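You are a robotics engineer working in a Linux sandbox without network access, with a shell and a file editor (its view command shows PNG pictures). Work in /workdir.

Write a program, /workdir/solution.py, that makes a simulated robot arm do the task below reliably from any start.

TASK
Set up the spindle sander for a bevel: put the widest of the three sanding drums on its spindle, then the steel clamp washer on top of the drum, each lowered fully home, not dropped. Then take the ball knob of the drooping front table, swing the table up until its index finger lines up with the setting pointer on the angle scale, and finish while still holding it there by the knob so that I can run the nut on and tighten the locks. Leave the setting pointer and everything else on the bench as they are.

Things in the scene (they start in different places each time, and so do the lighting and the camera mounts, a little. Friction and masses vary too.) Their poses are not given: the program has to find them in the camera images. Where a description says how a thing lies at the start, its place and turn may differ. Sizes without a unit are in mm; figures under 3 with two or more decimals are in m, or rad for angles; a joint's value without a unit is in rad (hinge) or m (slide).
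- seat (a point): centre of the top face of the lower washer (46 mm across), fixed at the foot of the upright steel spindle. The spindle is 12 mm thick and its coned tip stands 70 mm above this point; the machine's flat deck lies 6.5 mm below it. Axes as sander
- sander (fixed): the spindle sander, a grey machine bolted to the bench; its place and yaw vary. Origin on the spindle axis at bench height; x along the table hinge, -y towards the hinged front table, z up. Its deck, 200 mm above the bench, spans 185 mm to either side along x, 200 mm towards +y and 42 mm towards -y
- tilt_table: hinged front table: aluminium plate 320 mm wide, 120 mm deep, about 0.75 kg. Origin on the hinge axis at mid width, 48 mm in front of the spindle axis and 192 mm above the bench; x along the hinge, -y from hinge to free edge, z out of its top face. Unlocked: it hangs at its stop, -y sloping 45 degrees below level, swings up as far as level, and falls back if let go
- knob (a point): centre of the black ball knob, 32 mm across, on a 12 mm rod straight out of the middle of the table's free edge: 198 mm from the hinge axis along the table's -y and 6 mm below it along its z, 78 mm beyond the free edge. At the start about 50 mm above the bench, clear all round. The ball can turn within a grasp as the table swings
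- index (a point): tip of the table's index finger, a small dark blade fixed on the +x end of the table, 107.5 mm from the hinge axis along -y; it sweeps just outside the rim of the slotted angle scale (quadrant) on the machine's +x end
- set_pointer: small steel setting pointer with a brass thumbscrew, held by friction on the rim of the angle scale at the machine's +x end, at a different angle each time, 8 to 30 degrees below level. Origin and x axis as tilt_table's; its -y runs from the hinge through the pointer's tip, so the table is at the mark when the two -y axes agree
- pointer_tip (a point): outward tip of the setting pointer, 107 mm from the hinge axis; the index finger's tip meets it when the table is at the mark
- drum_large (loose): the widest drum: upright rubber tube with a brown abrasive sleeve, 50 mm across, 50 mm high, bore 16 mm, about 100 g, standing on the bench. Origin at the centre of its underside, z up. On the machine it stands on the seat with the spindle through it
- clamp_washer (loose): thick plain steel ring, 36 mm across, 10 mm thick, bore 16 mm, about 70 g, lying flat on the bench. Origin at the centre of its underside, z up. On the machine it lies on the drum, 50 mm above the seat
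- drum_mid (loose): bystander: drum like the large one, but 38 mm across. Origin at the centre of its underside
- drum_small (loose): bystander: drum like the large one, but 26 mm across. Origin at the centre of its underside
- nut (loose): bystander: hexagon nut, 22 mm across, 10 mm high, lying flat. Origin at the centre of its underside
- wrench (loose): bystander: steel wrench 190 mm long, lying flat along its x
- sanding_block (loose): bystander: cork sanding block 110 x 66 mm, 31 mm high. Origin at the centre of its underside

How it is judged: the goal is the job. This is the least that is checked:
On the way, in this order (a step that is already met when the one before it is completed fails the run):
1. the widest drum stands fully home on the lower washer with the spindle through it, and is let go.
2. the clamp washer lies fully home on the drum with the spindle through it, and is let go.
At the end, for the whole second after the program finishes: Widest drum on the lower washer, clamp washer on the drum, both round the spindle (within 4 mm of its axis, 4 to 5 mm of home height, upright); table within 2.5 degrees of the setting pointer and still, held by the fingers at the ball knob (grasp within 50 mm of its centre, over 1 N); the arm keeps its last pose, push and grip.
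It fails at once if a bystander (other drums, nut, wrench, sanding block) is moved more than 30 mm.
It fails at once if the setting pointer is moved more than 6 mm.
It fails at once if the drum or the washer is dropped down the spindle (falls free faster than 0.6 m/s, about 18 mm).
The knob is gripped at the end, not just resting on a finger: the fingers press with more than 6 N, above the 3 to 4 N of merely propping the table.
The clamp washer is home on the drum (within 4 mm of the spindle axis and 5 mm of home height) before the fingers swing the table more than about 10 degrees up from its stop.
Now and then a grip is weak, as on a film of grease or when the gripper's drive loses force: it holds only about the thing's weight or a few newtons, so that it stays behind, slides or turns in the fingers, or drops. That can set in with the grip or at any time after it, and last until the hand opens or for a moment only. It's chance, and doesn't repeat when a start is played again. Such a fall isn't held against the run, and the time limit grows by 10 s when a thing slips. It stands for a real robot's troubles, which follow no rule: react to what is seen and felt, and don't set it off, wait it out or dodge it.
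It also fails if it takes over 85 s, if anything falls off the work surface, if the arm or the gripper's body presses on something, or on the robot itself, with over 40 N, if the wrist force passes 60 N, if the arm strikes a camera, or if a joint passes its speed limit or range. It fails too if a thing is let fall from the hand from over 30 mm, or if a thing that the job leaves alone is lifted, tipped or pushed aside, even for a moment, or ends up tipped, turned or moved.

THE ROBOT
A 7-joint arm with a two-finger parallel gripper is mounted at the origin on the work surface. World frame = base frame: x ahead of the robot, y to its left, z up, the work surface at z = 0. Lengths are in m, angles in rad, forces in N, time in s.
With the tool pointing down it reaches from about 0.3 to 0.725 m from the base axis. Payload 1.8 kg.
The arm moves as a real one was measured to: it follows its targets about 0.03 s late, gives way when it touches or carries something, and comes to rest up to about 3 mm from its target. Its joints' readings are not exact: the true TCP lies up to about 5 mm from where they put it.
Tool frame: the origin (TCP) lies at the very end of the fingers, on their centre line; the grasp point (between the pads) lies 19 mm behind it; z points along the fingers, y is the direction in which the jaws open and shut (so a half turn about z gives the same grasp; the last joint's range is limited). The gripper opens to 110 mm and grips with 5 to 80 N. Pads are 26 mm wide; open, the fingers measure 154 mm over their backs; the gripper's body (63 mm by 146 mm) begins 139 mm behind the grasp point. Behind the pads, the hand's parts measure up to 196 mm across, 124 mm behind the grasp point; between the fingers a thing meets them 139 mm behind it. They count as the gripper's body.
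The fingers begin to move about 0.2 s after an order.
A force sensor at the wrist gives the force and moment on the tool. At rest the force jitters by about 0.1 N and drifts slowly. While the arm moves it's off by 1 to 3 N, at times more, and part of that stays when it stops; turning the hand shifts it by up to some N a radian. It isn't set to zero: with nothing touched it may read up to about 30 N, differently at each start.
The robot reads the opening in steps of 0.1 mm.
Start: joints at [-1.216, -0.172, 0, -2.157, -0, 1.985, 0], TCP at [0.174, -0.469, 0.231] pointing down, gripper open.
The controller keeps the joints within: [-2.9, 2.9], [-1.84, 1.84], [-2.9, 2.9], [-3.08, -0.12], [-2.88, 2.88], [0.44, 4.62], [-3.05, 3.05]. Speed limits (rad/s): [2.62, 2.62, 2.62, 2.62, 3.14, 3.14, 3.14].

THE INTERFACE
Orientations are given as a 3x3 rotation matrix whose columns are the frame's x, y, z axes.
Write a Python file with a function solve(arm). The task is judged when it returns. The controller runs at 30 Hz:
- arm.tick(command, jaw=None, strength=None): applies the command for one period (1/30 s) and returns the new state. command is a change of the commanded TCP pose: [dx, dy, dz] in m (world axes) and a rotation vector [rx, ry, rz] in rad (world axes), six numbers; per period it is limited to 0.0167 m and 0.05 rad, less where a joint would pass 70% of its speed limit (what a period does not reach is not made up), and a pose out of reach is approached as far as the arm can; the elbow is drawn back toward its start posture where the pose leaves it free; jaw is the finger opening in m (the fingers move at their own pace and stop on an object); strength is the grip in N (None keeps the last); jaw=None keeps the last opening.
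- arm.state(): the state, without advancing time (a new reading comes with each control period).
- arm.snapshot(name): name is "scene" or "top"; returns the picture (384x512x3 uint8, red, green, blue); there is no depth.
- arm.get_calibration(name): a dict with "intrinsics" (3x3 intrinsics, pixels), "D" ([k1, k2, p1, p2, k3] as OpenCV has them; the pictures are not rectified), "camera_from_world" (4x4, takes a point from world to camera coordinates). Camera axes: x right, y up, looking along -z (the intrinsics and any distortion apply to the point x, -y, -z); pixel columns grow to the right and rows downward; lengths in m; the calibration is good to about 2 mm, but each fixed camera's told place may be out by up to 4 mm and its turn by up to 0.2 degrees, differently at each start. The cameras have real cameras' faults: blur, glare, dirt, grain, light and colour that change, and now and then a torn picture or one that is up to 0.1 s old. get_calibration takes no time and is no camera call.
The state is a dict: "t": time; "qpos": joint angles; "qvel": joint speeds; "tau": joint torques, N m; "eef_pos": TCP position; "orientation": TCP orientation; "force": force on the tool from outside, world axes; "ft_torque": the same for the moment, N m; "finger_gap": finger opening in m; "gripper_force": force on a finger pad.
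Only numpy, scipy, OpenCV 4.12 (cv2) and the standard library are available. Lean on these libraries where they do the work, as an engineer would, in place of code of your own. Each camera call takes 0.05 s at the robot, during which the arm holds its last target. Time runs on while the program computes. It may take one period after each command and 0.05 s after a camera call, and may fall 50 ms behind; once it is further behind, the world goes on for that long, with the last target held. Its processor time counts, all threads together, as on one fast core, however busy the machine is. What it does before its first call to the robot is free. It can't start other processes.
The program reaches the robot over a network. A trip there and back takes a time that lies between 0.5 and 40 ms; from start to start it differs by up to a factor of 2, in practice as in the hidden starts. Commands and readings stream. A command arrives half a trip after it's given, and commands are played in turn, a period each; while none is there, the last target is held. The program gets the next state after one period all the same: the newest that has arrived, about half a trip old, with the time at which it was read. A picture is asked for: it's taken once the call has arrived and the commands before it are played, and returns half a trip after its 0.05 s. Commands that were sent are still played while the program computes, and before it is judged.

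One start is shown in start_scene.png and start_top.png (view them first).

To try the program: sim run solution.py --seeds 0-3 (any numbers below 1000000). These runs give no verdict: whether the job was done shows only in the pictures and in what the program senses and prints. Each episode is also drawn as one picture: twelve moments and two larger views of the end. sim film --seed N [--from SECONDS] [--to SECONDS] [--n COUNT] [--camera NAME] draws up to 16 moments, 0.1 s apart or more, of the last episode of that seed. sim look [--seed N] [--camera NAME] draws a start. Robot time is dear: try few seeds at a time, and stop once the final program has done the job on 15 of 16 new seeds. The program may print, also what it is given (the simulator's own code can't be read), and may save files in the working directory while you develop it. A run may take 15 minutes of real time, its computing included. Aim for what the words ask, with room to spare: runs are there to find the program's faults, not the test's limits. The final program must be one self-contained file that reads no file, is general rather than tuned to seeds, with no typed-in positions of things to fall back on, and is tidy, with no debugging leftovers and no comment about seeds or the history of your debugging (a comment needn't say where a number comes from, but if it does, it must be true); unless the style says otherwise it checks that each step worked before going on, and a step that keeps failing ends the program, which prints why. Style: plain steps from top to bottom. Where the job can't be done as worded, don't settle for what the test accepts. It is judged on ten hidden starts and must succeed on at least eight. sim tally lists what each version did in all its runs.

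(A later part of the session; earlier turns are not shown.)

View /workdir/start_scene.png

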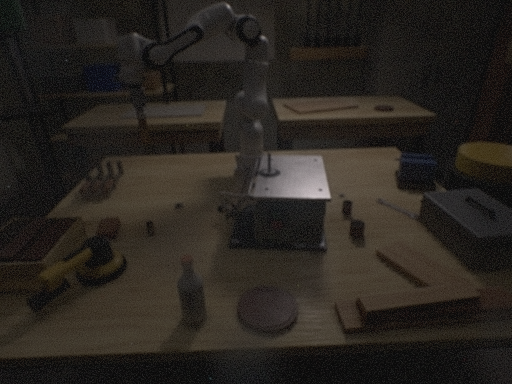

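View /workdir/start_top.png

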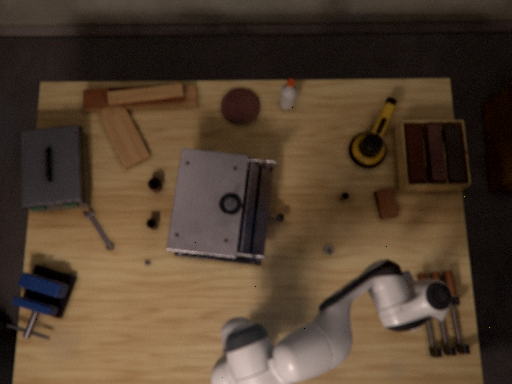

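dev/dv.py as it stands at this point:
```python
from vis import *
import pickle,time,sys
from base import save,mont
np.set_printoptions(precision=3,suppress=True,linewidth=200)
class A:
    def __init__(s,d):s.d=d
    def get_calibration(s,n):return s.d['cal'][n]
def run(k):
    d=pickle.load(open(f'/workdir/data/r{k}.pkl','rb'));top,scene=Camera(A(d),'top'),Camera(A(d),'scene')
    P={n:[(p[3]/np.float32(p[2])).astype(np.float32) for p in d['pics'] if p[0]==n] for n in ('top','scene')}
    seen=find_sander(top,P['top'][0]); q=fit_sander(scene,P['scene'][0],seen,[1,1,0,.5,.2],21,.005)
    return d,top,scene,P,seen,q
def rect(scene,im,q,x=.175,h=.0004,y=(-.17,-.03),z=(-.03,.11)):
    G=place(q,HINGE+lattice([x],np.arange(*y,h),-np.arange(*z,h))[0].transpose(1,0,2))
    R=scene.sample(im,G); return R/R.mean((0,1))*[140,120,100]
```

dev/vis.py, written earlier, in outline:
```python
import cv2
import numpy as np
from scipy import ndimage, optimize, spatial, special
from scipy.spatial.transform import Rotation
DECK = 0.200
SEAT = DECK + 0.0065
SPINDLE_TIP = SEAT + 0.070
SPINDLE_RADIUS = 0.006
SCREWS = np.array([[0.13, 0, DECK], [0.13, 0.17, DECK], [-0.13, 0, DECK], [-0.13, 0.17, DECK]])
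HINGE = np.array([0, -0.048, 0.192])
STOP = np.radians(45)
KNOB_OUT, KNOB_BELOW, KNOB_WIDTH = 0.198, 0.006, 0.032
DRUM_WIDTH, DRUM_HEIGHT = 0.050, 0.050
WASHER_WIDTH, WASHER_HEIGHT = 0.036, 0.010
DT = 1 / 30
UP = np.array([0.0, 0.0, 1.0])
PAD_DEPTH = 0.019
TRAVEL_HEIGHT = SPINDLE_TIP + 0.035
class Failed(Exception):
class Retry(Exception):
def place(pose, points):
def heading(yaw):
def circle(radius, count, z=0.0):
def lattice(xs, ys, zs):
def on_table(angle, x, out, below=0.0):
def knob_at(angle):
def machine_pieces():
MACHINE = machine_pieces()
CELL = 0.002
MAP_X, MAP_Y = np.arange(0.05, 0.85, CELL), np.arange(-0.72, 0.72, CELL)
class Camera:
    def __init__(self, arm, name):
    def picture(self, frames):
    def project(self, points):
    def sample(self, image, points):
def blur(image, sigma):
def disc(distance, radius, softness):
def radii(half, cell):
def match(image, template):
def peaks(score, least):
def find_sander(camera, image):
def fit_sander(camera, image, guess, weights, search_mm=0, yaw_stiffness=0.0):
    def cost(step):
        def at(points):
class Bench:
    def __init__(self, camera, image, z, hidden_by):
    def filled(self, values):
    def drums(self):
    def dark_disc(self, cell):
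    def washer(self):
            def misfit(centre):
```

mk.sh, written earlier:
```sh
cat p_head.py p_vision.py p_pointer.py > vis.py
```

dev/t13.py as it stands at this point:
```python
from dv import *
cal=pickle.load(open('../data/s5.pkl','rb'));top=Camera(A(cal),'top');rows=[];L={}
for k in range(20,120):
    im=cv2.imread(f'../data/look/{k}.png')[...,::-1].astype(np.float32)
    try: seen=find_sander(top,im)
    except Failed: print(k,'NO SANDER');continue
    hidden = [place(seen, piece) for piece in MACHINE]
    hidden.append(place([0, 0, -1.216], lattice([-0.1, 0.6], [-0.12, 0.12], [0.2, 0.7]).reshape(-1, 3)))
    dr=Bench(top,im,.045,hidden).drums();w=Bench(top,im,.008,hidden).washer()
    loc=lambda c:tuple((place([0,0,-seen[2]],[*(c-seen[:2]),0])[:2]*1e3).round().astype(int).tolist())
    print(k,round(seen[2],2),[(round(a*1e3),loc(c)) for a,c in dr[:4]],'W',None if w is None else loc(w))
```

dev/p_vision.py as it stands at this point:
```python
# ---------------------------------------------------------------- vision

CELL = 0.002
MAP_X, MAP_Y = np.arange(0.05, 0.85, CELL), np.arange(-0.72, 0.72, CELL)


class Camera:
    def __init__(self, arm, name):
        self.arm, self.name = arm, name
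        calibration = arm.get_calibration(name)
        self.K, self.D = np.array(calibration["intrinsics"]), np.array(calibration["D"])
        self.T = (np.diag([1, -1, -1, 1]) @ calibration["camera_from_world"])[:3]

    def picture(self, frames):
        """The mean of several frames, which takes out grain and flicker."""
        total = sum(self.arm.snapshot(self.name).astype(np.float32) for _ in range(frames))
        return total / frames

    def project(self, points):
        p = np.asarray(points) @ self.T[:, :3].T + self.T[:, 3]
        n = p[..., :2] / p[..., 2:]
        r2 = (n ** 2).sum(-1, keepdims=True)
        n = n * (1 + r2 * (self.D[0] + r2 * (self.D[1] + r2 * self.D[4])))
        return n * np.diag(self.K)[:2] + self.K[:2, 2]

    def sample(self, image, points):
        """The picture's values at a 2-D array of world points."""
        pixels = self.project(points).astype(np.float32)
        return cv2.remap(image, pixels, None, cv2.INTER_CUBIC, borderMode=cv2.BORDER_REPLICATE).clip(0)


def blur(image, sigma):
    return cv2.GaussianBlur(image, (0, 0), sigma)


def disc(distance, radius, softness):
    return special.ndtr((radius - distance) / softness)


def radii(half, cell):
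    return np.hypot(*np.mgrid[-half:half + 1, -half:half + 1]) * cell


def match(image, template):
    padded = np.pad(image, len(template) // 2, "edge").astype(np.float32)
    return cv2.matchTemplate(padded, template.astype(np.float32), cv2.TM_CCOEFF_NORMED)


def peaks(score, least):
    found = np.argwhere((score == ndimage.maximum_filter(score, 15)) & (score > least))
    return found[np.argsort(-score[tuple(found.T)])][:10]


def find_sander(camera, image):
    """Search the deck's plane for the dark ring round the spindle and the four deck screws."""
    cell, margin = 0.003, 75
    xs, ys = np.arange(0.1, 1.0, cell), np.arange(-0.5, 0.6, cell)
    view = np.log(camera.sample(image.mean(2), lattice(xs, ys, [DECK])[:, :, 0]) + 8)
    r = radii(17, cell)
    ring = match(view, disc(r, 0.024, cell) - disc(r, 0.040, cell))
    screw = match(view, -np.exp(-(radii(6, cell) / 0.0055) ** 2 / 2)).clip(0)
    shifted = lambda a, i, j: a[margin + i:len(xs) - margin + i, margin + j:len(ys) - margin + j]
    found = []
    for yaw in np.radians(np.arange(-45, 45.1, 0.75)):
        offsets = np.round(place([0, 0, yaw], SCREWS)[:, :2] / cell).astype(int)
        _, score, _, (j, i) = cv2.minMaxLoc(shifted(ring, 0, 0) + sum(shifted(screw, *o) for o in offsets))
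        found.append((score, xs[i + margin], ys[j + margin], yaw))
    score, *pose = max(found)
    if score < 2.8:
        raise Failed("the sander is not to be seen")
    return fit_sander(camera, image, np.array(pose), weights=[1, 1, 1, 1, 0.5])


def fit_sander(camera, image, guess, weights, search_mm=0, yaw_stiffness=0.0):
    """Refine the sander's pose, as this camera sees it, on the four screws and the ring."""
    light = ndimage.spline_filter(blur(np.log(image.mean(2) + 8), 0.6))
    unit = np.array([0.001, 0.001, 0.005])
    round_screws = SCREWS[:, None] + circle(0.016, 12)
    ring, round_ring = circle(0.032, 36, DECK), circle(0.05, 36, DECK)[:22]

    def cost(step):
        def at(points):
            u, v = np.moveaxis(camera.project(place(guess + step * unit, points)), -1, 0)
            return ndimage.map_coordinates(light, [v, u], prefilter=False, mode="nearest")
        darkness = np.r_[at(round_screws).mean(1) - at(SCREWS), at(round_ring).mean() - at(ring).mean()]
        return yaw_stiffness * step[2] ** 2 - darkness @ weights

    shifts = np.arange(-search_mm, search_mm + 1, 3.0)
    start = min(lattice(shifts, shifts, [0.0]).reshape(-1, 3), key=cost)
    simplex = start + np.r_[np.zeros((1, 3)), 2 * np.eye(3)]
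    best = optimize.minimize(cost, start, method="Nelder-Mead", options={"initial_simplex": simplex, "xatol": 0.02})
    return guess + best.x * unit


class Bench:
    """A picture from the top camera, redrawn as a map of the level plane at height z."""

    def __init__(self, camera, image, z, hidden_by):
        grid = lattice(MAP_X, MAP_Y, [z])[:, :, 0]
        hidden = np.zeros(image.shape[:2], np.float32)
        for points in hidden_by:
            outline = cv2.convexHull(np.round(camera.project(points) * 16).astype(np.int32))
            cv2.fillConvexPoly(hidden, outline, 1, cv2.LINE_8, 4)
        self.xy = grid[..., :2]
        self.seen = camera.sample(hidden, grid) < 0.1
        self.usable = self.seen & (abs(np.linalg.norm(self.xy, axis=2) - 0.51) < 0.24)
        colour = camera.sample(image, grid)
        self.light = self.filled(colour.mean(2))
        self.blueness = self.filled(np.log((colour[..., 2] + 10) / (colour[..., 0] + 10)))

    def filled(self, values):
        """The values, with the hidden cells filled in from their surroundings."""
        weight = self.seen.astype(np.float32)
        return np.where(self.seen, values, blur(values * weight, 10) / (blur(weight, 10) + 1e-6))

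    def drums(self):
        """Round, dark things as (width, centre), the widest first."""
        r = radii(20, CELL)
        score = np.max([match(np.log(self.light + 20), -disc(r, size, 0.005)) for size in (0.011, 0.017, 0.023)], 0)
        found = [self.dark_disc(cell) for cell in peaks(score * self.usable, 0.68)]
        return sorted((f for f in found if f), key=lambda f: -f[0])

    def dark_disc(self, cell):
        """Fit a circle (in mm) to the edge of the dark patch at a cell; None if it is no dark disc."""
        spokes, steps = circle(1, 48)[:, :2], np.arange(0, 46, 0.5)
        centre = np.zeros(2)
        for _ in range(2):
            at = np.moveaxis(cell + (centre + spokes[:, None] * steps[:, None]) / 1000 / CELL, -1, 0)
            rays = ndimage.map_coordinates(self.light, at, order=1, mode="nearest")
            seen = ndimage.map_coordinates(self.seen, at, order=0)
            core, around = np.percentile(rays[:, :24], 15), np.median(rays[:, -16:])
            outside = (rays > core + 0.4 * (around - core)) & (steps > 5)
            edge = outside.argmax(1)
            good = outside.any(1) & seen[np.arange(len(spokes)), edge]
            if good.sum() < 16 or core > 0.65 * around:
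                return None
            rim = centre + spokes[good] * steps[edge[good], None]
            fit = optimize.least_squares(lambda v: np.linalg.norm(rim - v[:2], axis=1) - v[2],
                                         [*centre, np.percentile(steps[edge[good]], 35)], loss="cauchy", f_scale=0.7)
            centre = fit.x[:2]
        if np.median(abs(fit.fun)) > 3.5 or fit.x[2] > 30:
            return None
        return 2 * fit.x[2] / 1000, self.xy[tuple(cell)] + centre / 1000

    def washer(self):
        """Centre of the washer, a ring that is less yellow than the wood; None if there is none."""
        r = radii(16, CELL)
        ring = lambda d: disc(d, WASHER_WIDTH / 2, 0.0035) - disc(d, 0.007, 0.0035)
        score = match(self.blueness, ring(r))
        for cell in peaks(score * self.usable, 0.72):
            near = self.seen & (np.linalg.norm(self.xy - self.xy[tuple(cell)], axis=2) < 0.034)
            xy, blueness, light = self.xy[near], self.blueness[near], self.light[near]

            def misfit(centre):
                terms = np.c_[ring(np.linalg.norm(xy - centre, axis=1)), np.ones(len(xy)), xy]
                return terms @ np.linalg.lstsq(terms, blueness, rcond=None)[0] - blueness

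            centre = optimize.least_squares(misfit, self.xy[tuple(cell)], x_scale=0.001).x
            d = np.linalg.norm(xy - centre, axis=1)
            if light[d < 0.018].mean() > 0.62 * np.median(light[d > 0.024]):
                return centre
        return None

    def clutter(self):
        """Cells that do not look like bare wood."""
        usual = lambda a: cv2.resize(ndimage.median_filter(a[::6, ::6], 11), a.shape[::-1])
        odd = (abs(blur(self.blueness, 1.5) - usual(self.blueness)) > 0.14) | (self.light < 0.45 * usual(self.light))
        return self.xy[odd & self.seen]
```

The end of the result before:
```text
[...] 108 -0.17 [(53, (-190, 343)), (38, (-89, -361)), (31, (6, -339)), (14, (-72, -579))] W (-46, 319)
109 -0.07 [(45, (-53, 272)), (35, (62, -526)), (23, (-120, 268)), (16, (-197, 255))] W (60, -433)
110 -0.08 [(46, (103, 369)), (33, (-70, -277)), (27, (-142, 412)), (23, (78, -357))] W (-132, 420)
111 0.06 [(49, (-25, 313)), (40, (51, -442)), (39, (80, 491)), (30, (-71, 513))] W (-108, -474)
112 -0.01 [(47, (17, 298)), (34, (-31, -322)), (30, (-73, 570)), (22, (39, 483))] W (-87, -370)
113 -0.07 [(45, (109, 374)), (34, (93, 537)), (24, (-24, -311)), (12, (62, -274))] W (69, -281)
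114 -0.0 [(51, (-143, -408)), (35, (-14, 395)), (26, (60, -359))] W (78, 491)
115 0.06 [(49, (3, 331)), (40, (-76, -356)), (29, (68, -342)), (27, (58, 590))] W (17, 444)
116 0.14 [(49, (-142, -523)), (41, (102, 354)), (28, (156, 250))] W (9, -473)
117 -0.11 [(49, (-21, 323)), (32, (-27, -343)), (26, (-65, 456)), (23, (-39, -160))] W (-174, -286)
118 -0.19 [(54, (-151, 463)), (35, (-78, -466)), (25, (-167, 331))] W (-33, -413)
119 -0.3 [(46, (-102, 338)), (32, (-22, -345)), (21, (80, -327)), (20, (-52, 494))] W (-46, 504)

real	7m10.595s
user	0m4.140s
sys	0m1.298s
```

```bash
cd /workdir/dev; cat > t14.py <<'E'
from dv import *
cal=pickle.load(open('../data/s5.pkl','rb'));top=Camera(A(cal),'top');out=[]
for k in map(int,sys.argv[1:]):
    im=cv2.imread(f'../data/look/{k}.png')[...,::-1].astype(np.float32)
    seen=find_sander(top,im)
    hidden = [place(seen, piece) for piece in MACHINE]
    hidden.append(place([0, 0, -1.216], lattice([-0.1, 0.6], [-0.12, 0.12], [0.2, 0.7]).reshape(-1, 3)))
    dr=Bench(top,im,.045,hidden).drums();w=Bench(top,im,.008,hidden).washer()
    I=cv2.resize(im,None,fx=1.6,fy=1.6,interpolation=cv2.INTER_CUBIC);I*=140/I[200:450].mean()
    for c,z,col in ((dr[0][1],.045,(255,0,0)),(w,.008,(0,255,0))):
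        if c is not None:cv2.circle(I,tuple((top.project([*c,z])*1.6).astype(int).tolist()),22,col)
    I=I[200:520,40:700].copy();cv2.putText(I,str(k),(5,25),0,.8,(255,255,255),2);out.append(I)
save('A',mont(out,3))
E
python3 t14.py 37 39 42 66 77 79 96 102 82 111 65 89
```

View /tmp/A.png

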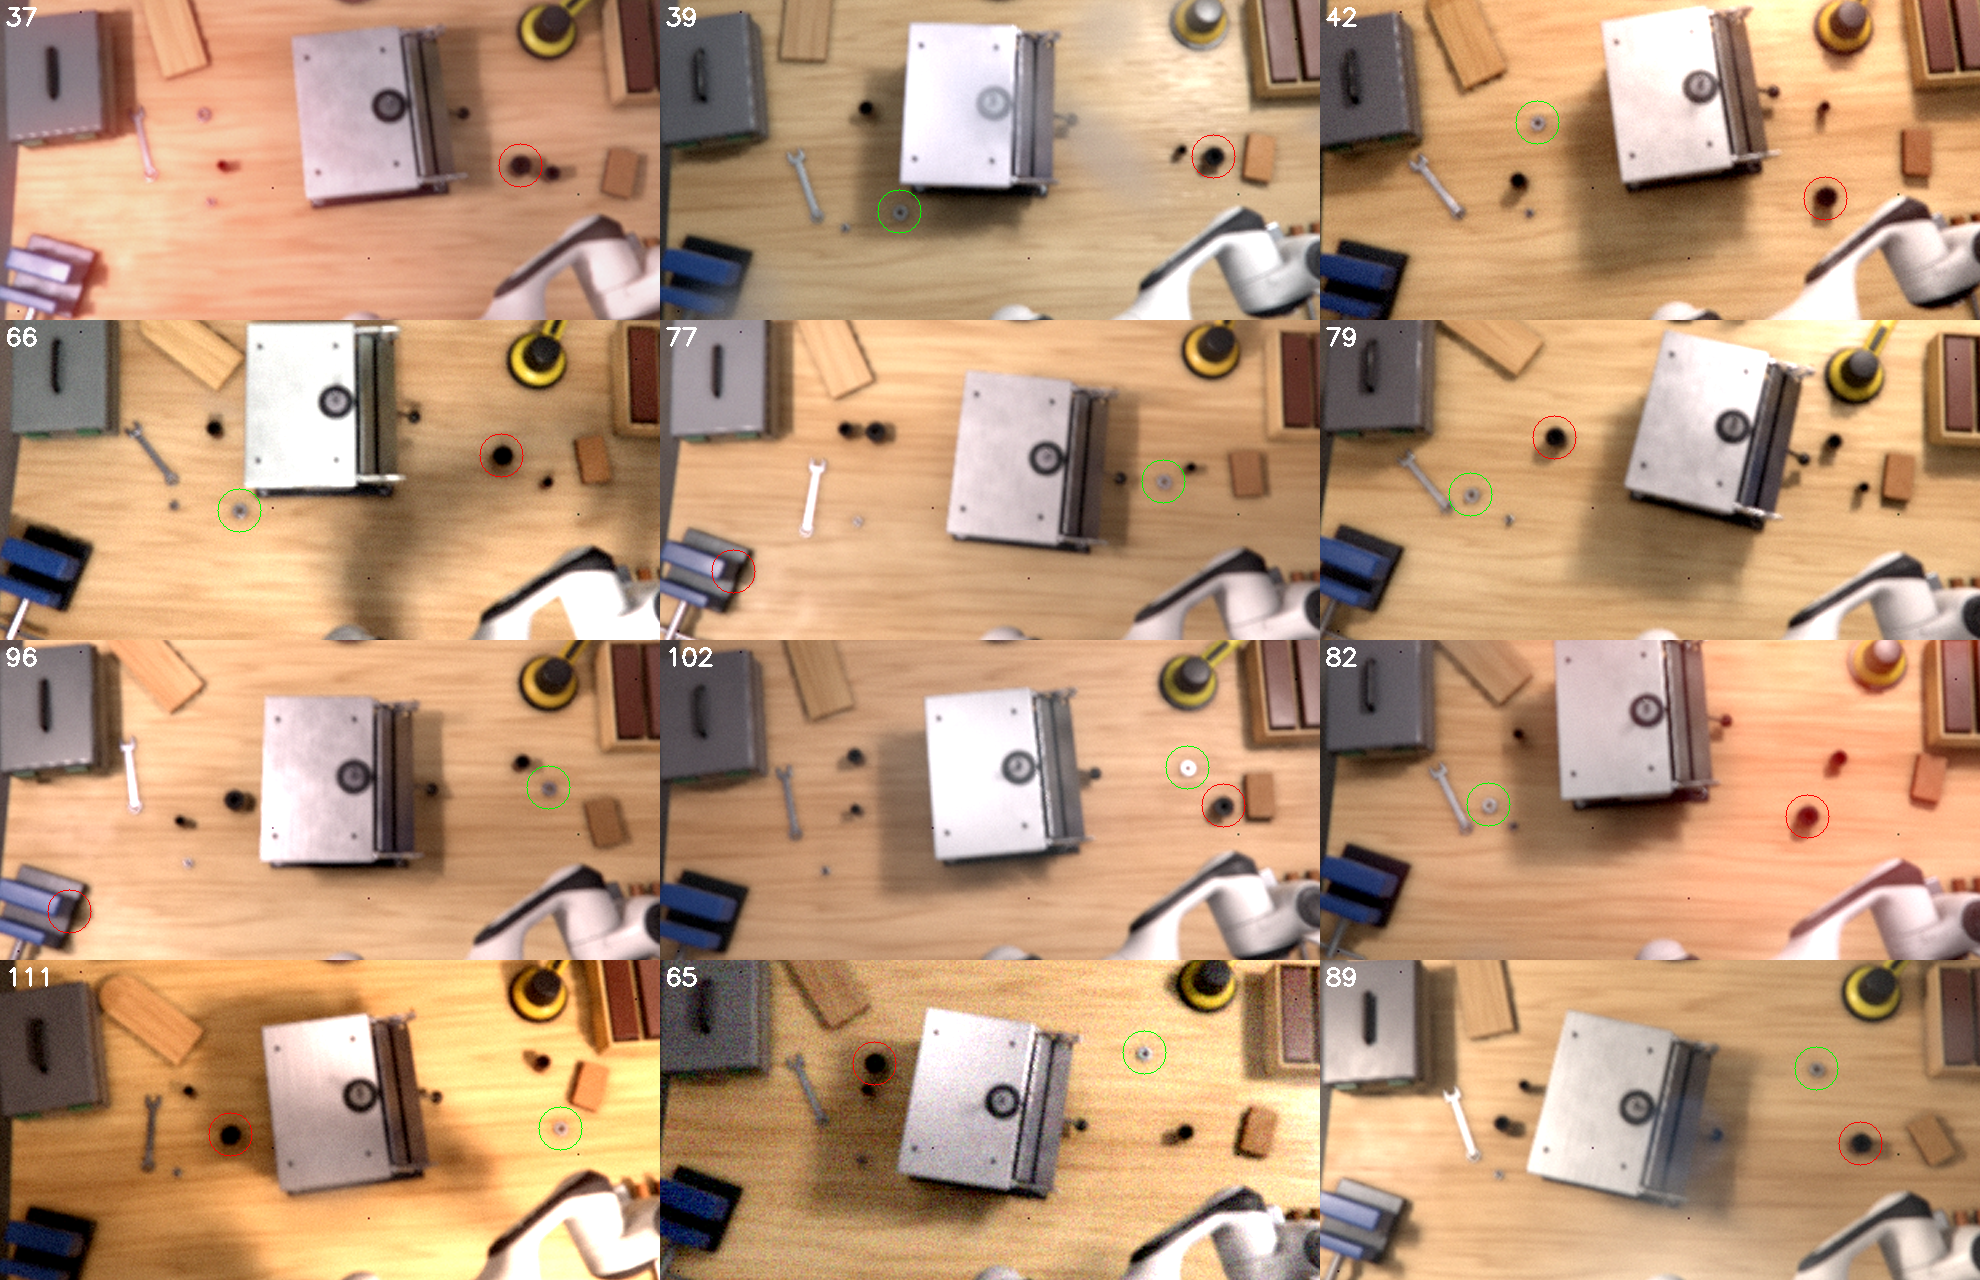

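```bash
cd /workdir/dev; python3 - <<'E'
s=open('p_vision.py').read()
a=s.index("def find_sander");
s=s[:a]+'''def find_sander(camera, image):
    """The sander's (x, y, yaw), from the dark ring round the spindle and the four deck screws."""
    cell, margin = 0.003, 75
    xs, ys = np.arange(0.1, 1.0, cell), np.arange(-0.5, 0.6, cell)
    view = np.log(camera.sample(image.mean(2), lattice(xs, ys, [DECK])[:, :, 0]) + 8)
    r = radii(17, cell)
    ring = match(view, disc(r, 0.024, cell) - disc(r, 0.040, cell))
    screw = match(view, -np.exp(-(radii(6, cell) / 0.0055) ** 2 / 2)).clip(0)

    def shifted(score, i, j):
        return score[margin + i:len(xs) - margin + i, margin + j:len(ys) - margin + j]

    found = []
    for yaw in np.radians(np.arange(-45, 45.1, 0.75)):
        offsets = np.round(place([0, 0, yaw], SCREWS)[:, :2] / cell).astype(int)
        _, score, _, (j, i) = cv2.minMaxLoc(shifted(ring, 0, 0) + sum(shifted(screw, *o) for o in offsets))
        found.append((score, xs[i + margin], ys[j + margin], yaw))
    score, *guess = max(found)
    if score < 2.8:
        raise Failed("the sander is not to be seen")
    unit = np.array([0.001, 0.001, 0.005])
    step = fit_marks(image, lambda step, points: camera.project(place(guess + step * unit, points)),
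                     weights=[1, 1, 1, 1, 0.5])
    return guess + step * unit


def aim_at_sander(camera, image, sander):
    """Correct the camera's aim, so that it shows the deck's marks where the sander is known to be."""
    told = camera.T.copy()
    middle = told @ [*place(sander, SCREWS[:2].mean(0)), 1]

    def pixels(step, points):
        roll = Rotation.from_rotvec(middle / np.linalg.norm(middle) * step[2] * 0.002)
        camera.T = (Rotation.from_rotvec([step[0] * 0.001, step[1] * 0.001, 0]) * roll).as_matrix() @ told
        return camera.project(place(sander, points))

    pixels(fit_marks(image, pixels, weights=[1, 1, 0, 0.5, 0.2], search=14, stiffness=0.001), SCREWS)


def fit_marks(image, pixels, weights, search=0, stiffness=0.0):
    """The step (two shifts and a turn) for which pixels(step, points) puts the screws and ring on dark spots."""
    light = ndimage.spline_filter(blur(np.log(image.mean(2) + 8), 0.6))
    groups = [SCREWS, (SCREWS[:, None] + circle(0.016, 12)).reshape(-1, 3),
              circle(0.032, 36, DECK), circle(0.05, 36, DECK)[:22]]
    points, cuts = np.vstack(groups), np.cumsum([len(group) for group in groups[:-1]])

    def cost(step):
        values = ndimage.map_coordinates(light, pixels(step, points).T[::-1], prefilter=False, mode="nearest")
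        screws, round_screws, ring, round_ring = np.split(values, cuts)
        darkness = np.r_[round_screws.reshape(4, -1).mean(1) - screws, round_ring.mean() - ring.mean()]
        return stiffness * step[2] ** 2 - darkness @ weights

    shifts = np.arange(-search, search + 1, 2.0)
    start = min(lattice(shifts, shifts, [0.0]).reshape(-1, 3), key=cost)
    simplex = start + np.r_[np.zeros((1, 3)), 2 * np.eye(3)]
    return optimize.minimize(cost, start, method="Nelder-Mead", options={"initial_simplex": simplex, "xatol": 0.02}).x


class Map:
    """A picture from the top camera, redrawn in plan for things of a given height on a level surface."""

    def __init__(self, camera, image, z, height, hidden_by):
        grid = lattice(MAP_X, MAP_Y, [z + height])[:, :, 0]
        hidden = np.zeros(image.shape[:2], np.float32)
        for points in hidden_by:
            outline = cv2.convexHull(np.round(camera.project(points) * 16).astype(np.int32))
            cv2.fillConvexPoly(hidden, outline, 1, cv2.LINE_8, 4)
        self.xy = grid[..., :2]
        self.foot = (camera.position[:2] - self.xy) * height / (camera.position[2] - z)
        self.seen = camera.sample(hidden, grid) < 0.1
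        self.usable = self.seen & (abs(np.linalg.norm(self.xy, axis=2) - 0.51) < 0.24)
        self.colour = camera.sample(image, grid)
        self.light = self.filled(self.colour.mean(2))
        self.blueness = self.filled(np.log(self.colour + 10) @ np.float32([-0.6, -0.4, 1]))

    def filled(self, values):
        """The values, with the hidden cells filled in from their surroundings."""
        weight = self.seen.astype(np.float32)
        return np.where(self.seen, values, blur(values * weight, 10) / (blur(weight, 10) + 1e-6))

    def distance(self, centre):
        return np.linalg.norm(self.xy - centre, axis=2)

    def drums(self):
        """Dark discs that stand by themselves, as (width, centre), the widest first."""
        r = radii(20, CELL)
        light = np.log(self.light + 20)
        score = np.max([match(light, -disc(r, radius, 0.005)) for radius in (0.011, 0.017, 0.023)], axis=0)
        found = [self.dark_disc(cell) for cell in peaks(score * self.usable, 0.68)]
        return sorted(filter(None, found), key=lambda drum: -drum[0])

    def dark_disc(self, cell):
        """Fit a circle to the edge of the dark patch at a cell (in mm); None if it is no lone dark disc."""
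        spokes, steps = circle(1, 48)[:, :2], np.arange(0, 46, 0.5)
        centre = np.zeros(2)
        for _ in range(2):
            at = np.moveaxis(cell + (centre + spokes[:, None] * steps[:, None]) / 1000 / CELL, -1, 0)
            rays = ndimage.map_coordinates(self.light, at, order=1, mode="nearest")
            seen = ndimage.map_coordinates(self.seen, at, order=0)
            core, around = np.percentile(rays[:, :28], 30), np.median(rays[:, -16:])
            outside = (rays > core + 0.4 * (around - core)) & (steps > 5)
            edge = outside.argmax(1)
            good = outside.any(1) & seen[np.arange(len(spokes)), edge]
            if good.sum() < 16 or core > 0.65 * around:
                return None
            rim = centre + spokes[good] * steps[edge[good], None]
            fit = optimize.least_squares(lambda v: np.linalg.norm(rim - v[:2], axis=1) - v[2],
                                         [*centre, np.percentile(steps[edge[good]], 35)], loss="cauchy", f_scale=0.7)
            centre = fit.x[:2]
        centre = self.xy[tuple(cell)] + centre / 1000
        surround = self.colour[self.seen & (abs(self.distance(centre) - 0.045) < 0.008)]
        on_wood = np.mean(surround[:, 0] > 1.05 * surround[:, 2]) > 0.7
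        if not on_wood or np.median(abs(fit.fun)) > 3.5 or fit.x[2] > 30:
            return None
        return 2 * fit.x[2] / 1000, centre

    def drum_centre(self, guess):
        """Refine the widest drum's centre by fitting its top, its side and its shadow (in mm)."""
        near = self.seen & (self.distance(guess) < 0.05)
        near[::2] = near[:, ::2] = False
        xy, colour = (self.xy[near] - guess) * 1000, (self.colour[near] / self.colour[near].mean()) ** 2
        foot, radius = self.foot[near].mean(0) * 1000, DRUM_WIDTH * 500

        def swept(points, sweep, softness):
            along = np.clip(points @ sweep / (sweep @ sweep + 1e-9), 0, 1)
            return disc(np.linalg.norm(points - along[:, None] * sweep, axis=1), radius, softness)

        def misfit(v):
            top, body = swept(xy - v[:2], 0 * foot, 4), swept(xy - v[:2], foot, 4)
            ground = np.c_[np.ones(len(xy)), xy, swept(xy - v[:2] - foot, v[2:], 5)] * (1 - body)[:, None]
            return residual(np.c_[top, body - top, ground], colour)

        starts = [np.r_[0, 0, shadow] for length in (15, 45) for shadow in circle(length, 10)[:, :2]]
        starts.sort(key=lambda v: np.linalg.norm(misfit(v)))
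        fits = [optimize.least_squares(misfit, v, x_scale=[1, 1, 5, 5], max_nfev=12) for v in starts[:3]]
        return guess + min(fits, key=lambda fit: fit.cost).x[:2].clip(-9, 9) / 1000

    def washer(self):
        """Centre of the washer, a ring that is less yellow than the wood; None if there is none."""
        def ring(r, radius=WASHER_WIDTH / 2):
            return disc(r, radius, 0.0035) - disc(r, 0.4 * radius, 0.0035)

        score = match(self.blueness, ring(radii(16, CELL)))
        for cell in peaks(score * self.usable, 0.6):
            guess = self.xy[tuple(cell)]
            near = self.seen & (self.distance(guess) < 0.032)
            xy, blueness, light = self.xy[near] - guess, self.blueness[near], self.light[near]
            flat = np.c_[np.ones(len(xy)), xy]
            fit = optimize.least_squares(
                lambda v: residual(np.c_[ring(np.linalg.norm(xy - v[:2], axis=1), v[2]), flat], blueness),
                [0, 0, WASHER_WIDTH / 2], x_scale=0.001)
            r = np.linalg.norm(xy - fit.x[:2], axis=1)
            explained = 1 - fit.fun.var() / (residual(flat, blueness).var() + 1e-12)
            darker = light[r < 0.018].mean() / np.median(light[r > 0.024])
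            DBG.append((guess, score[tuple(cell)], fit.x[2]*2000, explained, darker))
            if explained > 0.6 and abs(2 * fit.x[2] - WASHER_WIDTH) < 0.006 and darker > 0.62:
                return guess + fit.x[:2]
        return None

    def clutter(self):
        """The places that do not look like the bare surface."""
        def usual(values):
            return cv2.resize(ndimage.median_filter(values[::6, ::6], 11), values.shape[::-1])

        odd = (abs(blur(self.blueness, 1.5) - usual(self.blueness)) > 0.12) | (self.light < 0.45 * usual(self.light))
        return self.xy[odd & self.seen]

DBG=[]
'''
s=s.replace('''[:3]

    def picture''','''[:3]
        self.position = -self.T[:, :3].T @ self.T[:, 3]

    def picture''')
s=s.replace('''def peaks(''','''def residual(terms, values):
    """What is left of the values after the best linear mix of the terms is taken away."""
    return (values - terms @ np.linalg.lstsq(terms, values, rcond=None)[0]).ravel()


def peaks(''')
open('p_vision.py','w').write(s)
E
sh mk.sh; cat > t15.py <<'E'
from dv import *
import vis,os
def hid(seen): return [place(seen, piece) for piece in MACHINE]+[place([0, 0, -1.216], lattice([-0.1, 0.6], [-0.12, 0.12], [0.2, 0.7]).reshape(-1, 3))]
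cal=pickle.load(open('../data/s5.pkl','rb'))
for k in range(int(sys.argv[1]),int(sys.argv[2])):
    if k==3: d=pickle.load(open('../data/s3.pkl','rb'));im=np.mean(d['im']['top'],0).astype(np.float32)
    elif k<20: d=pickle.load(open(f'../data/r{k}.pkl','rb'));p=d['pics'][0];im=(p[3]/np.float32(p[2])).astype(np.float32)
    else: d=cal;im=cv2.imread(f'../data/look/{k}.png')[...,::-1].astype(np.float32)
    top=Camera(A(d),'top');seen=find_sander(top,im);t=time.time()
    m=Map(top,im,0,.05,hid(seen));dr=m.drums();c=m.drum_centre(dr[0][1]);vis.DBG.clear();w=Map(top,im,0,.009,hid(seen)).washer()
    print(k,[round(a*1e3) for a,_ in dr[:3]],((c-dr[0][1])*1e3).round(1),'W',w is not None,[np.round(x[1:],2).tolist() for x in vis.DBG],round(time.time()-t,2))
E
(python3 t15.py 0 30 > /tmp/o1 & python3 t15.py 30 60 >/tmp/o2 & python3 t15.py 60 90 >/tmp/o3 & python3 t15.py 90 120 >/tmp/o4; wait); cat /tmp/o[1-4]
```

```text
0 [47, 35, 33] [ 2.5 -1.7] W True [[0.97, 33.99, 0.95, 0.98]] 0.85
1 [51, 39, 21] [0.4 4.4] W True [[0.96, 33.16, 0.95, 0.88]] 0.53
2 [48, 35, 31] [ 4.4 -1. ] W True [[0.96, 33.24, 0.94, 0.87]] 0.54
3 [44, 34, 25] [-0.9 -2.5] W True [[0.96, 35.01, 0.92, 1.18]] 0.71
4 [54, 36, 33] [-1.7 -3.8] W True [[0.94, 32.84, 0.97, 0.77]] 0.45
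5 [54, 35, 32] [3. 7.] W True [[0.94, 31.07, 0.96, 0.74]] 0.4
6 [49, 36, 24] [-0.8  2.6] W True [[0.95, 33.64, 0.93, 0.94]] 0.32
7 [49, 38, 34] [3.3 3.3] W True [[0.87, 33.56, 0.94, 0.88]] 0.55
8 [49, 38, 26] [2.2 1.1] W True [[0.96, 33.48, 0.95, 0.89]] 0.42
9 [45, 34, 22] [1.5 0.4] W True [[0.93, 32.35, 0.92, 0.86]] 0.44
10 [49, 35, 22] [1.5 4.1] W True [[0.95, 32.47, 0.95, 0.85]] 0.55
11 [50, 35, 24] [-0.5 -1.3] W True [[0.92, 31.59, 0.89, 0.94]] 0.53
12 [48, 32, 32] [1.5 2.8] W True [[0.96, 34.77, 0.92, 1.09]] 0.41
13 [48, 40, 34] [ 3.7 -1.7] W True [[0.95, 34.11, 0.92, 0.98]] 0.43
14 [43, 33, 28] [ 0.2 -1.3] W True [[0.97, 34.69, 0.94, 1.0]] 0.46
15 [45, 34, 32] [-0.2  2.2] W True [[0.94, 36.71, 0.87, 1.61]] 0.38
16 [47, 32, 32] [ 3.5 -0.4] W True [[0.93, 31.8, 0.93, 0.75]] 0.44
17 [48, 36, 35] [ 1.5 -0.1] W True [[0.94, 31.99, 0.95, 0.73]] 0.46
18 [48, 32, 23] [-0.1  1.5] W False [[0.91, 33.41, 0.85, 0.35], [0.84, 29.85, 0.94, 0.81], [0.61, 35.75, 0.49, 1.01]] 0.54
19 [46, 34, 24] [ 2.3 -1.8] W True [[0.95, 35.4, 0.93, 1.23]] 0.4
20 [45, 35, 24] [ 2.7 -1.3] W True [[0.93, 32.96, 0.9, 0.87]] 0.39
21 [50, 42, 23] [ 4.4 -1.8] W True [[0.97, 34.32, 0.95, 0.95]] 0.45
22 [48, 35, 34] [ 1.7 -0.9] W True [[0.95, 32.39, 0.95, 0.74]] 0.48
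23 [45, 36, 34] [ 1.8 -1.6] W True [[0.81, 34.92, 0.84, 0.95]] 0.46
24 [46, 35, 26] [2.6 1.8] W True [[0.94, 33.08, 0.93, 0.82]] 0.48
25 [44, 36, 28] [ 1.2 -2.1] W True [[0.92, 34.1, 0.86, 1.05]] 0.49
26 [49, 36, 23] [-0.9  2.2] W True [[0.93, 32.58, 0.91, 0.82]] 0.52
27 [46, 36, 30] [1.6 0.9] W True [[0.96, 33.81, 0.92, 0.94]] 0.4
28 [45, 41, 24] [ 1.2 -1.5] W True [[0.94, 34.14, 0.91, 1.04]] 0.53
29 [46, 39, 24] [2.8 1.1] W True [[0.96, 33.92, 0.93, 0.85]] 0.52
30 [44, 35, 25] [ 1.1 -1.5] W True [[0.94, 33.96, 0.89, 1.03]] 0.85
31 [45, 33, 22] [0.5 1.2] W True [[0.85, 31.94, 0.81, 0.89]] 0.46
32 [47, 35] [ 3.4 -0.8] W True [[0.95, 33.73, 0.93, 0.87]] 0.51
33 [51, 39, 22] [3.1 4. ] W True [[0.96, 33.4, 0.95, 0.8]] 0.46
34 [46, 31, 21] [3.1 1.7] W True [[0.94, 33.45, 0.92, 0.99]] 0.48
35 [46, 34, 34] [ 1.3 -1.9] W True [[0.95, 33.2, 0.95, 0.78]] 0.58
36 [45, 34, 31] [2.1 1.1] W True [[0.95, 32.88, 0.94, 0.79]] 0.51
37 [51, 42, 35] [ 4.3 -0. ] W True [[0.72, 31.6, 0.87, 0.85]] 0.53
38 [44, 36, 30] [ 1.7 -1.6] W True [[0.95, 33.65, 0.92, 0.94]] 0.42
39 [44, 33, 21] [ 0.7 -1.8] W True [[0.95, 33.68, 0.91, 1.04]] 0.46
40 [48, 36, 22] [3.8 2.6] W True [[0.96, 33.92, 0.94, 1.0]] 0.44
41 [46, 40, 29] [3.4 0.8] W True [[0.95, 33.15, 0.94, 0.92]] 0.49
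42 [51, 40, 28] [ 3.7 -4.1] W True [[0.93, 32.82, 0.92, 0.86]] 0.44
43 [47, 39, 23] [ 2.2 -1.4] W True [[0.96, 33.3, 0.95, 0.82]] 0.43
44 [46, 34, 28] [1.5 1.7] W True [[0.94, 32.29, 0.92, 0.78]] 0.51
45 [45, 43, 34] [ 1.5 -1.7] W True [[0.93, 31.03, 0.96, 0.71]] 0.49
46 [48, 34, 34] [-0.4  2. ] W True [[0.95, 34.19, 0.9, 1.11]] 0.44
47 [52, 35, 31] [ 4.3 -3.4] W True [[0.93, 35.33, 0.9, 1.19]] 0.4
48 [44, 36, 23] [2.7 0.1] W True [[0.96, 34.29, 0.94, 0.94]] 0.38
49 [48, 34, 22] [ 3.7 -2. ] W True [[0.95, 33.11, 0.94, 0.79]] 0.47
50 [48, 41, 27] [ 1.7 -3.9] W True [[0.93, 35.38, 0.89, 0.93]] 0.38
51 [50, 36, 24] [ 3.7 -0.9] W True [[0.9, 33.82, 0.9, 0.82]] 0.36
52 [42, 35, 20] [ 2.1 -1.2] W True [[0.95, 35.12, 0.92, 0.99]] 0.32
53 [44, 36, 21] [ 1.2 -1.1] W True [[0.91, 34.69, 0.9, 1.08]] 0.45
54 [49, 34, 25] [-0.6  1.7] W True [[0.95, 32.76, 0.94, 0.85]] 0.4
55 [49, 33, 26] [ 4.5 -0.7] W True [[0.95, 32.38, 0.95, 0.81]] 0.44
56 [50, 36, 21] [1.5 3. ] W True [[0.95, 33.12, 0.94, 0.93]] 0.51
57 [49, 36, 22] [1.1 4.3] W True [[0.94, 31.95, 0.94, 0.81]] 0.44
58 [49, 33, 32] [0.2 2.7] W True [[0.93, 31.71, 0.93, 0.83]] 0.48
59 [48, 39, 34] [2.3 2.3] W True [[0.96, 34.33, 0.93, 0.91]] 0.58
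60 [50, 35, 33] [3.5 1. ] W True [[0.94, 31.88, 0.95, 0.76]] 0.86
61 [47, 40, 28] [2.5 2.2] W True [[0.94, 33.84, 0.9, 1.08]] 0.61
62 [47, 38, 23] [1.  2.5] W True [[0.93, 31.91, 0.92, 0.89]] 0.54
63 [46, 36, 35] [3.7 1.6] W True [[0.96, 33.32, 0.95, 0.78]] 0.53
64 [50, 34, 22] [3.4 3.6] W True [[0.94, 32.65, 0.95, 0.77]] 0.47
65 [53, 34, 30] [4.2 3. ] W True [[0.91, 32.83, 0.84, 0.89]] 0.53
66 [51, 36, 26] [ 1.3 -2.5] W True [[0.94, 32.56, 0.93, 0.78]] 0.7
67 [53, 36, 26] [1.3 6.1] W True [[0.96, 33.45, 0.97, 0.8]] 0.64
68 [52, 35, 25] [ 2.7 -5.8] W True [[0.95, 35.55, 0.91, 1.29]] 0.6
69 [45, 38, 34] [ 1.2 -1.5] W True [[0.9, 33.21, 0.85, 0.81]] 0.7
70 [50, 43, 34] [3.4 1.3] W True [[0.92, 32.41, 0.94, 0.74]] 0.53
71 [45, 37, 35] [1.8 1.8] W True [[0.93, 32.8, 0.94, 0.79]] 0.47
72 [56, 38, 25] [ 6.7 -1.2] W False [[0.89, 36.74, 0.79, 0.45], [0.82, 28.16, 0.78, 0.58], [0.79, 29.47, 0.83, 0.77], [0.68, 29.48, 0.57, 0.85], [0.64, 17.9, 0.71, 0.72]] 0.47
73 [49, 31, 21] [4.6 3.2] W True [[0.93, 34.02, 0.91, 1.0]] 0.36
74 [52, 34, 23] [ 4.8 -2.5] W True [[0.94, 33.01, 0.93, 0.84]] 0.36
75 [45, 38, 27] [ 1.7 -1.7] W True [[0.94, 32.78, 0.91, 0.98]] 0.36
76 [53, 34, 28] [ 2.3 -5.5] W True [[0.89, 33.27, 0.85, 0.83]] 0.36
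77 [50, 33, 22] [ 4.6 -5.7] W True [[0.96, 33.22, 0.95, 0.9]] 0.39
78 [46, 36, 33] [2.8 1.4] W True [[0.96, 33.36, 0.95, 0.75]] 0.37
79 [47, 33, 28] [3.6 1.4] W True [[0.95, 33.02, 0.94, 0.83]] 0.38
80 [45, 32, 32] [ 0.7 -1.4] W True [[0.94, 33.5, 0.92, 0.91]] 0.32
81 [46, 33, 33] [ 1.3 -1.2] W True [[0.94, 31.77, 0.95, 0.76]] 0.37
82 [48, 34, 34] [ 2.6 -2.9] W True [[0.97, 34.44, 0.95, 1.01]] 0.31
83 [52, 34, 22] [3.1 3.6] W True [[0.96, 33.53, 0.94, 0.94]] 0.36
84 [51, 39, 29] [4.9 1.4] W True [[0.95, 35.38, 0.89, 1.4]] 0.45
85 [48, 37, 34] [ 2.9 -3.6] W True [[0.92, 31.75, 0.89, 0.86]] 0.44
86 [49, 41, 26] [1.7 0.3] W True [[0.94, 34.33, 0.93, 0.97]] 0.44
87 [49, 38, 29] [ 2.5 -2.1] W True [[0.91, 33.6, 0.85, 0.96]] 0.43
88 [51, 45, 29] [6.1 3. ] W True [[0.94, 34.31, 0.91, 0.82]] 0.51
89 [48, 34, 30] [ 2.4 -0.6] W True [[0.93, 31.73, 0.91, 0.78]] 0.59
90 [50, 35, 27] [-0.5 -2.9] W True [[0.94, 32.4, 0.93, 0.88]] 0.81
91 [47, 35, 23] [3.3 2. ] W True [[0.96, 35.38, 0.92, 1.13]] 0.48
92 [51, 34, 22] [ 4.4 -1.2] W True [[0.96, 33.43, 0.95, 0.86]] 0.46
93 [48, 34, 22] [ 3.3 -0.4] W True [[0.95, 32.59, 0.93, 0.85]] 0.41
94 [52, 40, 23] [1.3 3.2] W True [[0.95, 33.8, 0.94, 0.83]] 0.46
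95 [46, 37, 21] [0.1 0.8] W True [[0.95, 33.86, 0.91, 0.92]] 0.48
96 [48, 35, 32] [3.8 3.9] W True [[0.94, 31.83, 0.94, 0.74]] 0.54
97 [49, 40, 24] [ 3.5 -0.2] W True [[0.95, 32.77, 0.93, 0.87]] 0.42
98 [46, 37] [ 1.5 -1.5] W True [[0.95, 35.24, 0.91, 1.13]] 0.43
99 [49, 36, 28] [3.6 5.5] W True [[0.94, 31.91, 0.96, 0.75]] 0.51
100 [46, 39, 29] [ 0.1 -0.7] W True [[0.94, 33.78, 0.92, 0.98]] 0.59
101 [48, 34, 30] [-0.  -2.9] W True [[0.95, 34.94, 0.91, 1.13]] 0.66
102 [41, 36, 23] [-0.1  0.6] W True [[0.95, 36.46, 0.9, 1.46]] 0.37
103 [51, 33, 24] [1.5 3.4] W True [[0.91, 32.58, 0.91, 0.77]] 0.42
104 [54, 38, 23] [ 2.3 -7.6] W True [[0.9, 33.45, 0.93, 0.79]] 0.47
105 [48, 35, 33] [2.4 2.2] W True [[0.96, 33.2, 0.96, 0.76]] 0.47
106 [46, 40, 26] [2.2 1.8] W True [[0.95, 33.14, 0.94, 0.81]] 0.44
107 [50, 34, 24] [-0.9 -2.9] W True [[0.96, 34.29, 0.92, 1.02]] 0.43
108 [54, 39, 29] [6.1 1.3] W True [[0.94, 35.43, 0.9, 1.17]] 0.46
109 [45, 39, 24] [2.6 1.8] W True [[0.96, 34.18, 0.94, 0.95]] 0.41
110 [46, 33, 24] [3.3 0.3] W True [[0.95, 32.91, 0.95, 0.81]] 0.45
111 [49, 42, 40] [2.2 0.9] W True [[0.95, 32.68, 0.95, 0.85]] 0.7
112 [48, 34, 23] [4.1 1.8] W True [[0.91, 33.43, 0.85, 0.84]] 0.38
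113 [46, 34, 25] [0.8 1.1] W True [[0.94, 32.27, 0.93, 0.9]] 0.39
114 [51, 35, 25] [ 3.9 -1.5] W True [[0.93, 37.35, 0.88, 1.5]] 0.34
115 [53, 45, 32] [4.5 2.3] W True [[0.84, 33.11, 0.75, 0.92]] 0.41
116 [48, 41, 29] [ 3.5 -4.5] W True [[0.94, 33.44, 0.9, 0.9]] 0.37
117 [49, 32, 28] [6.  1.9] W True [[0.92, 35.36, 0.88, 1.2]] 0.42
118 [54, 36, 29] [3.1 9. ] W True [[0.96, 33.35, 0.95, 0.83]] 0.4
119 [46, 33, 25] [0.4 1. ] W True [[0.95, 32.15, 0.94, 0.79]] 0.38
```

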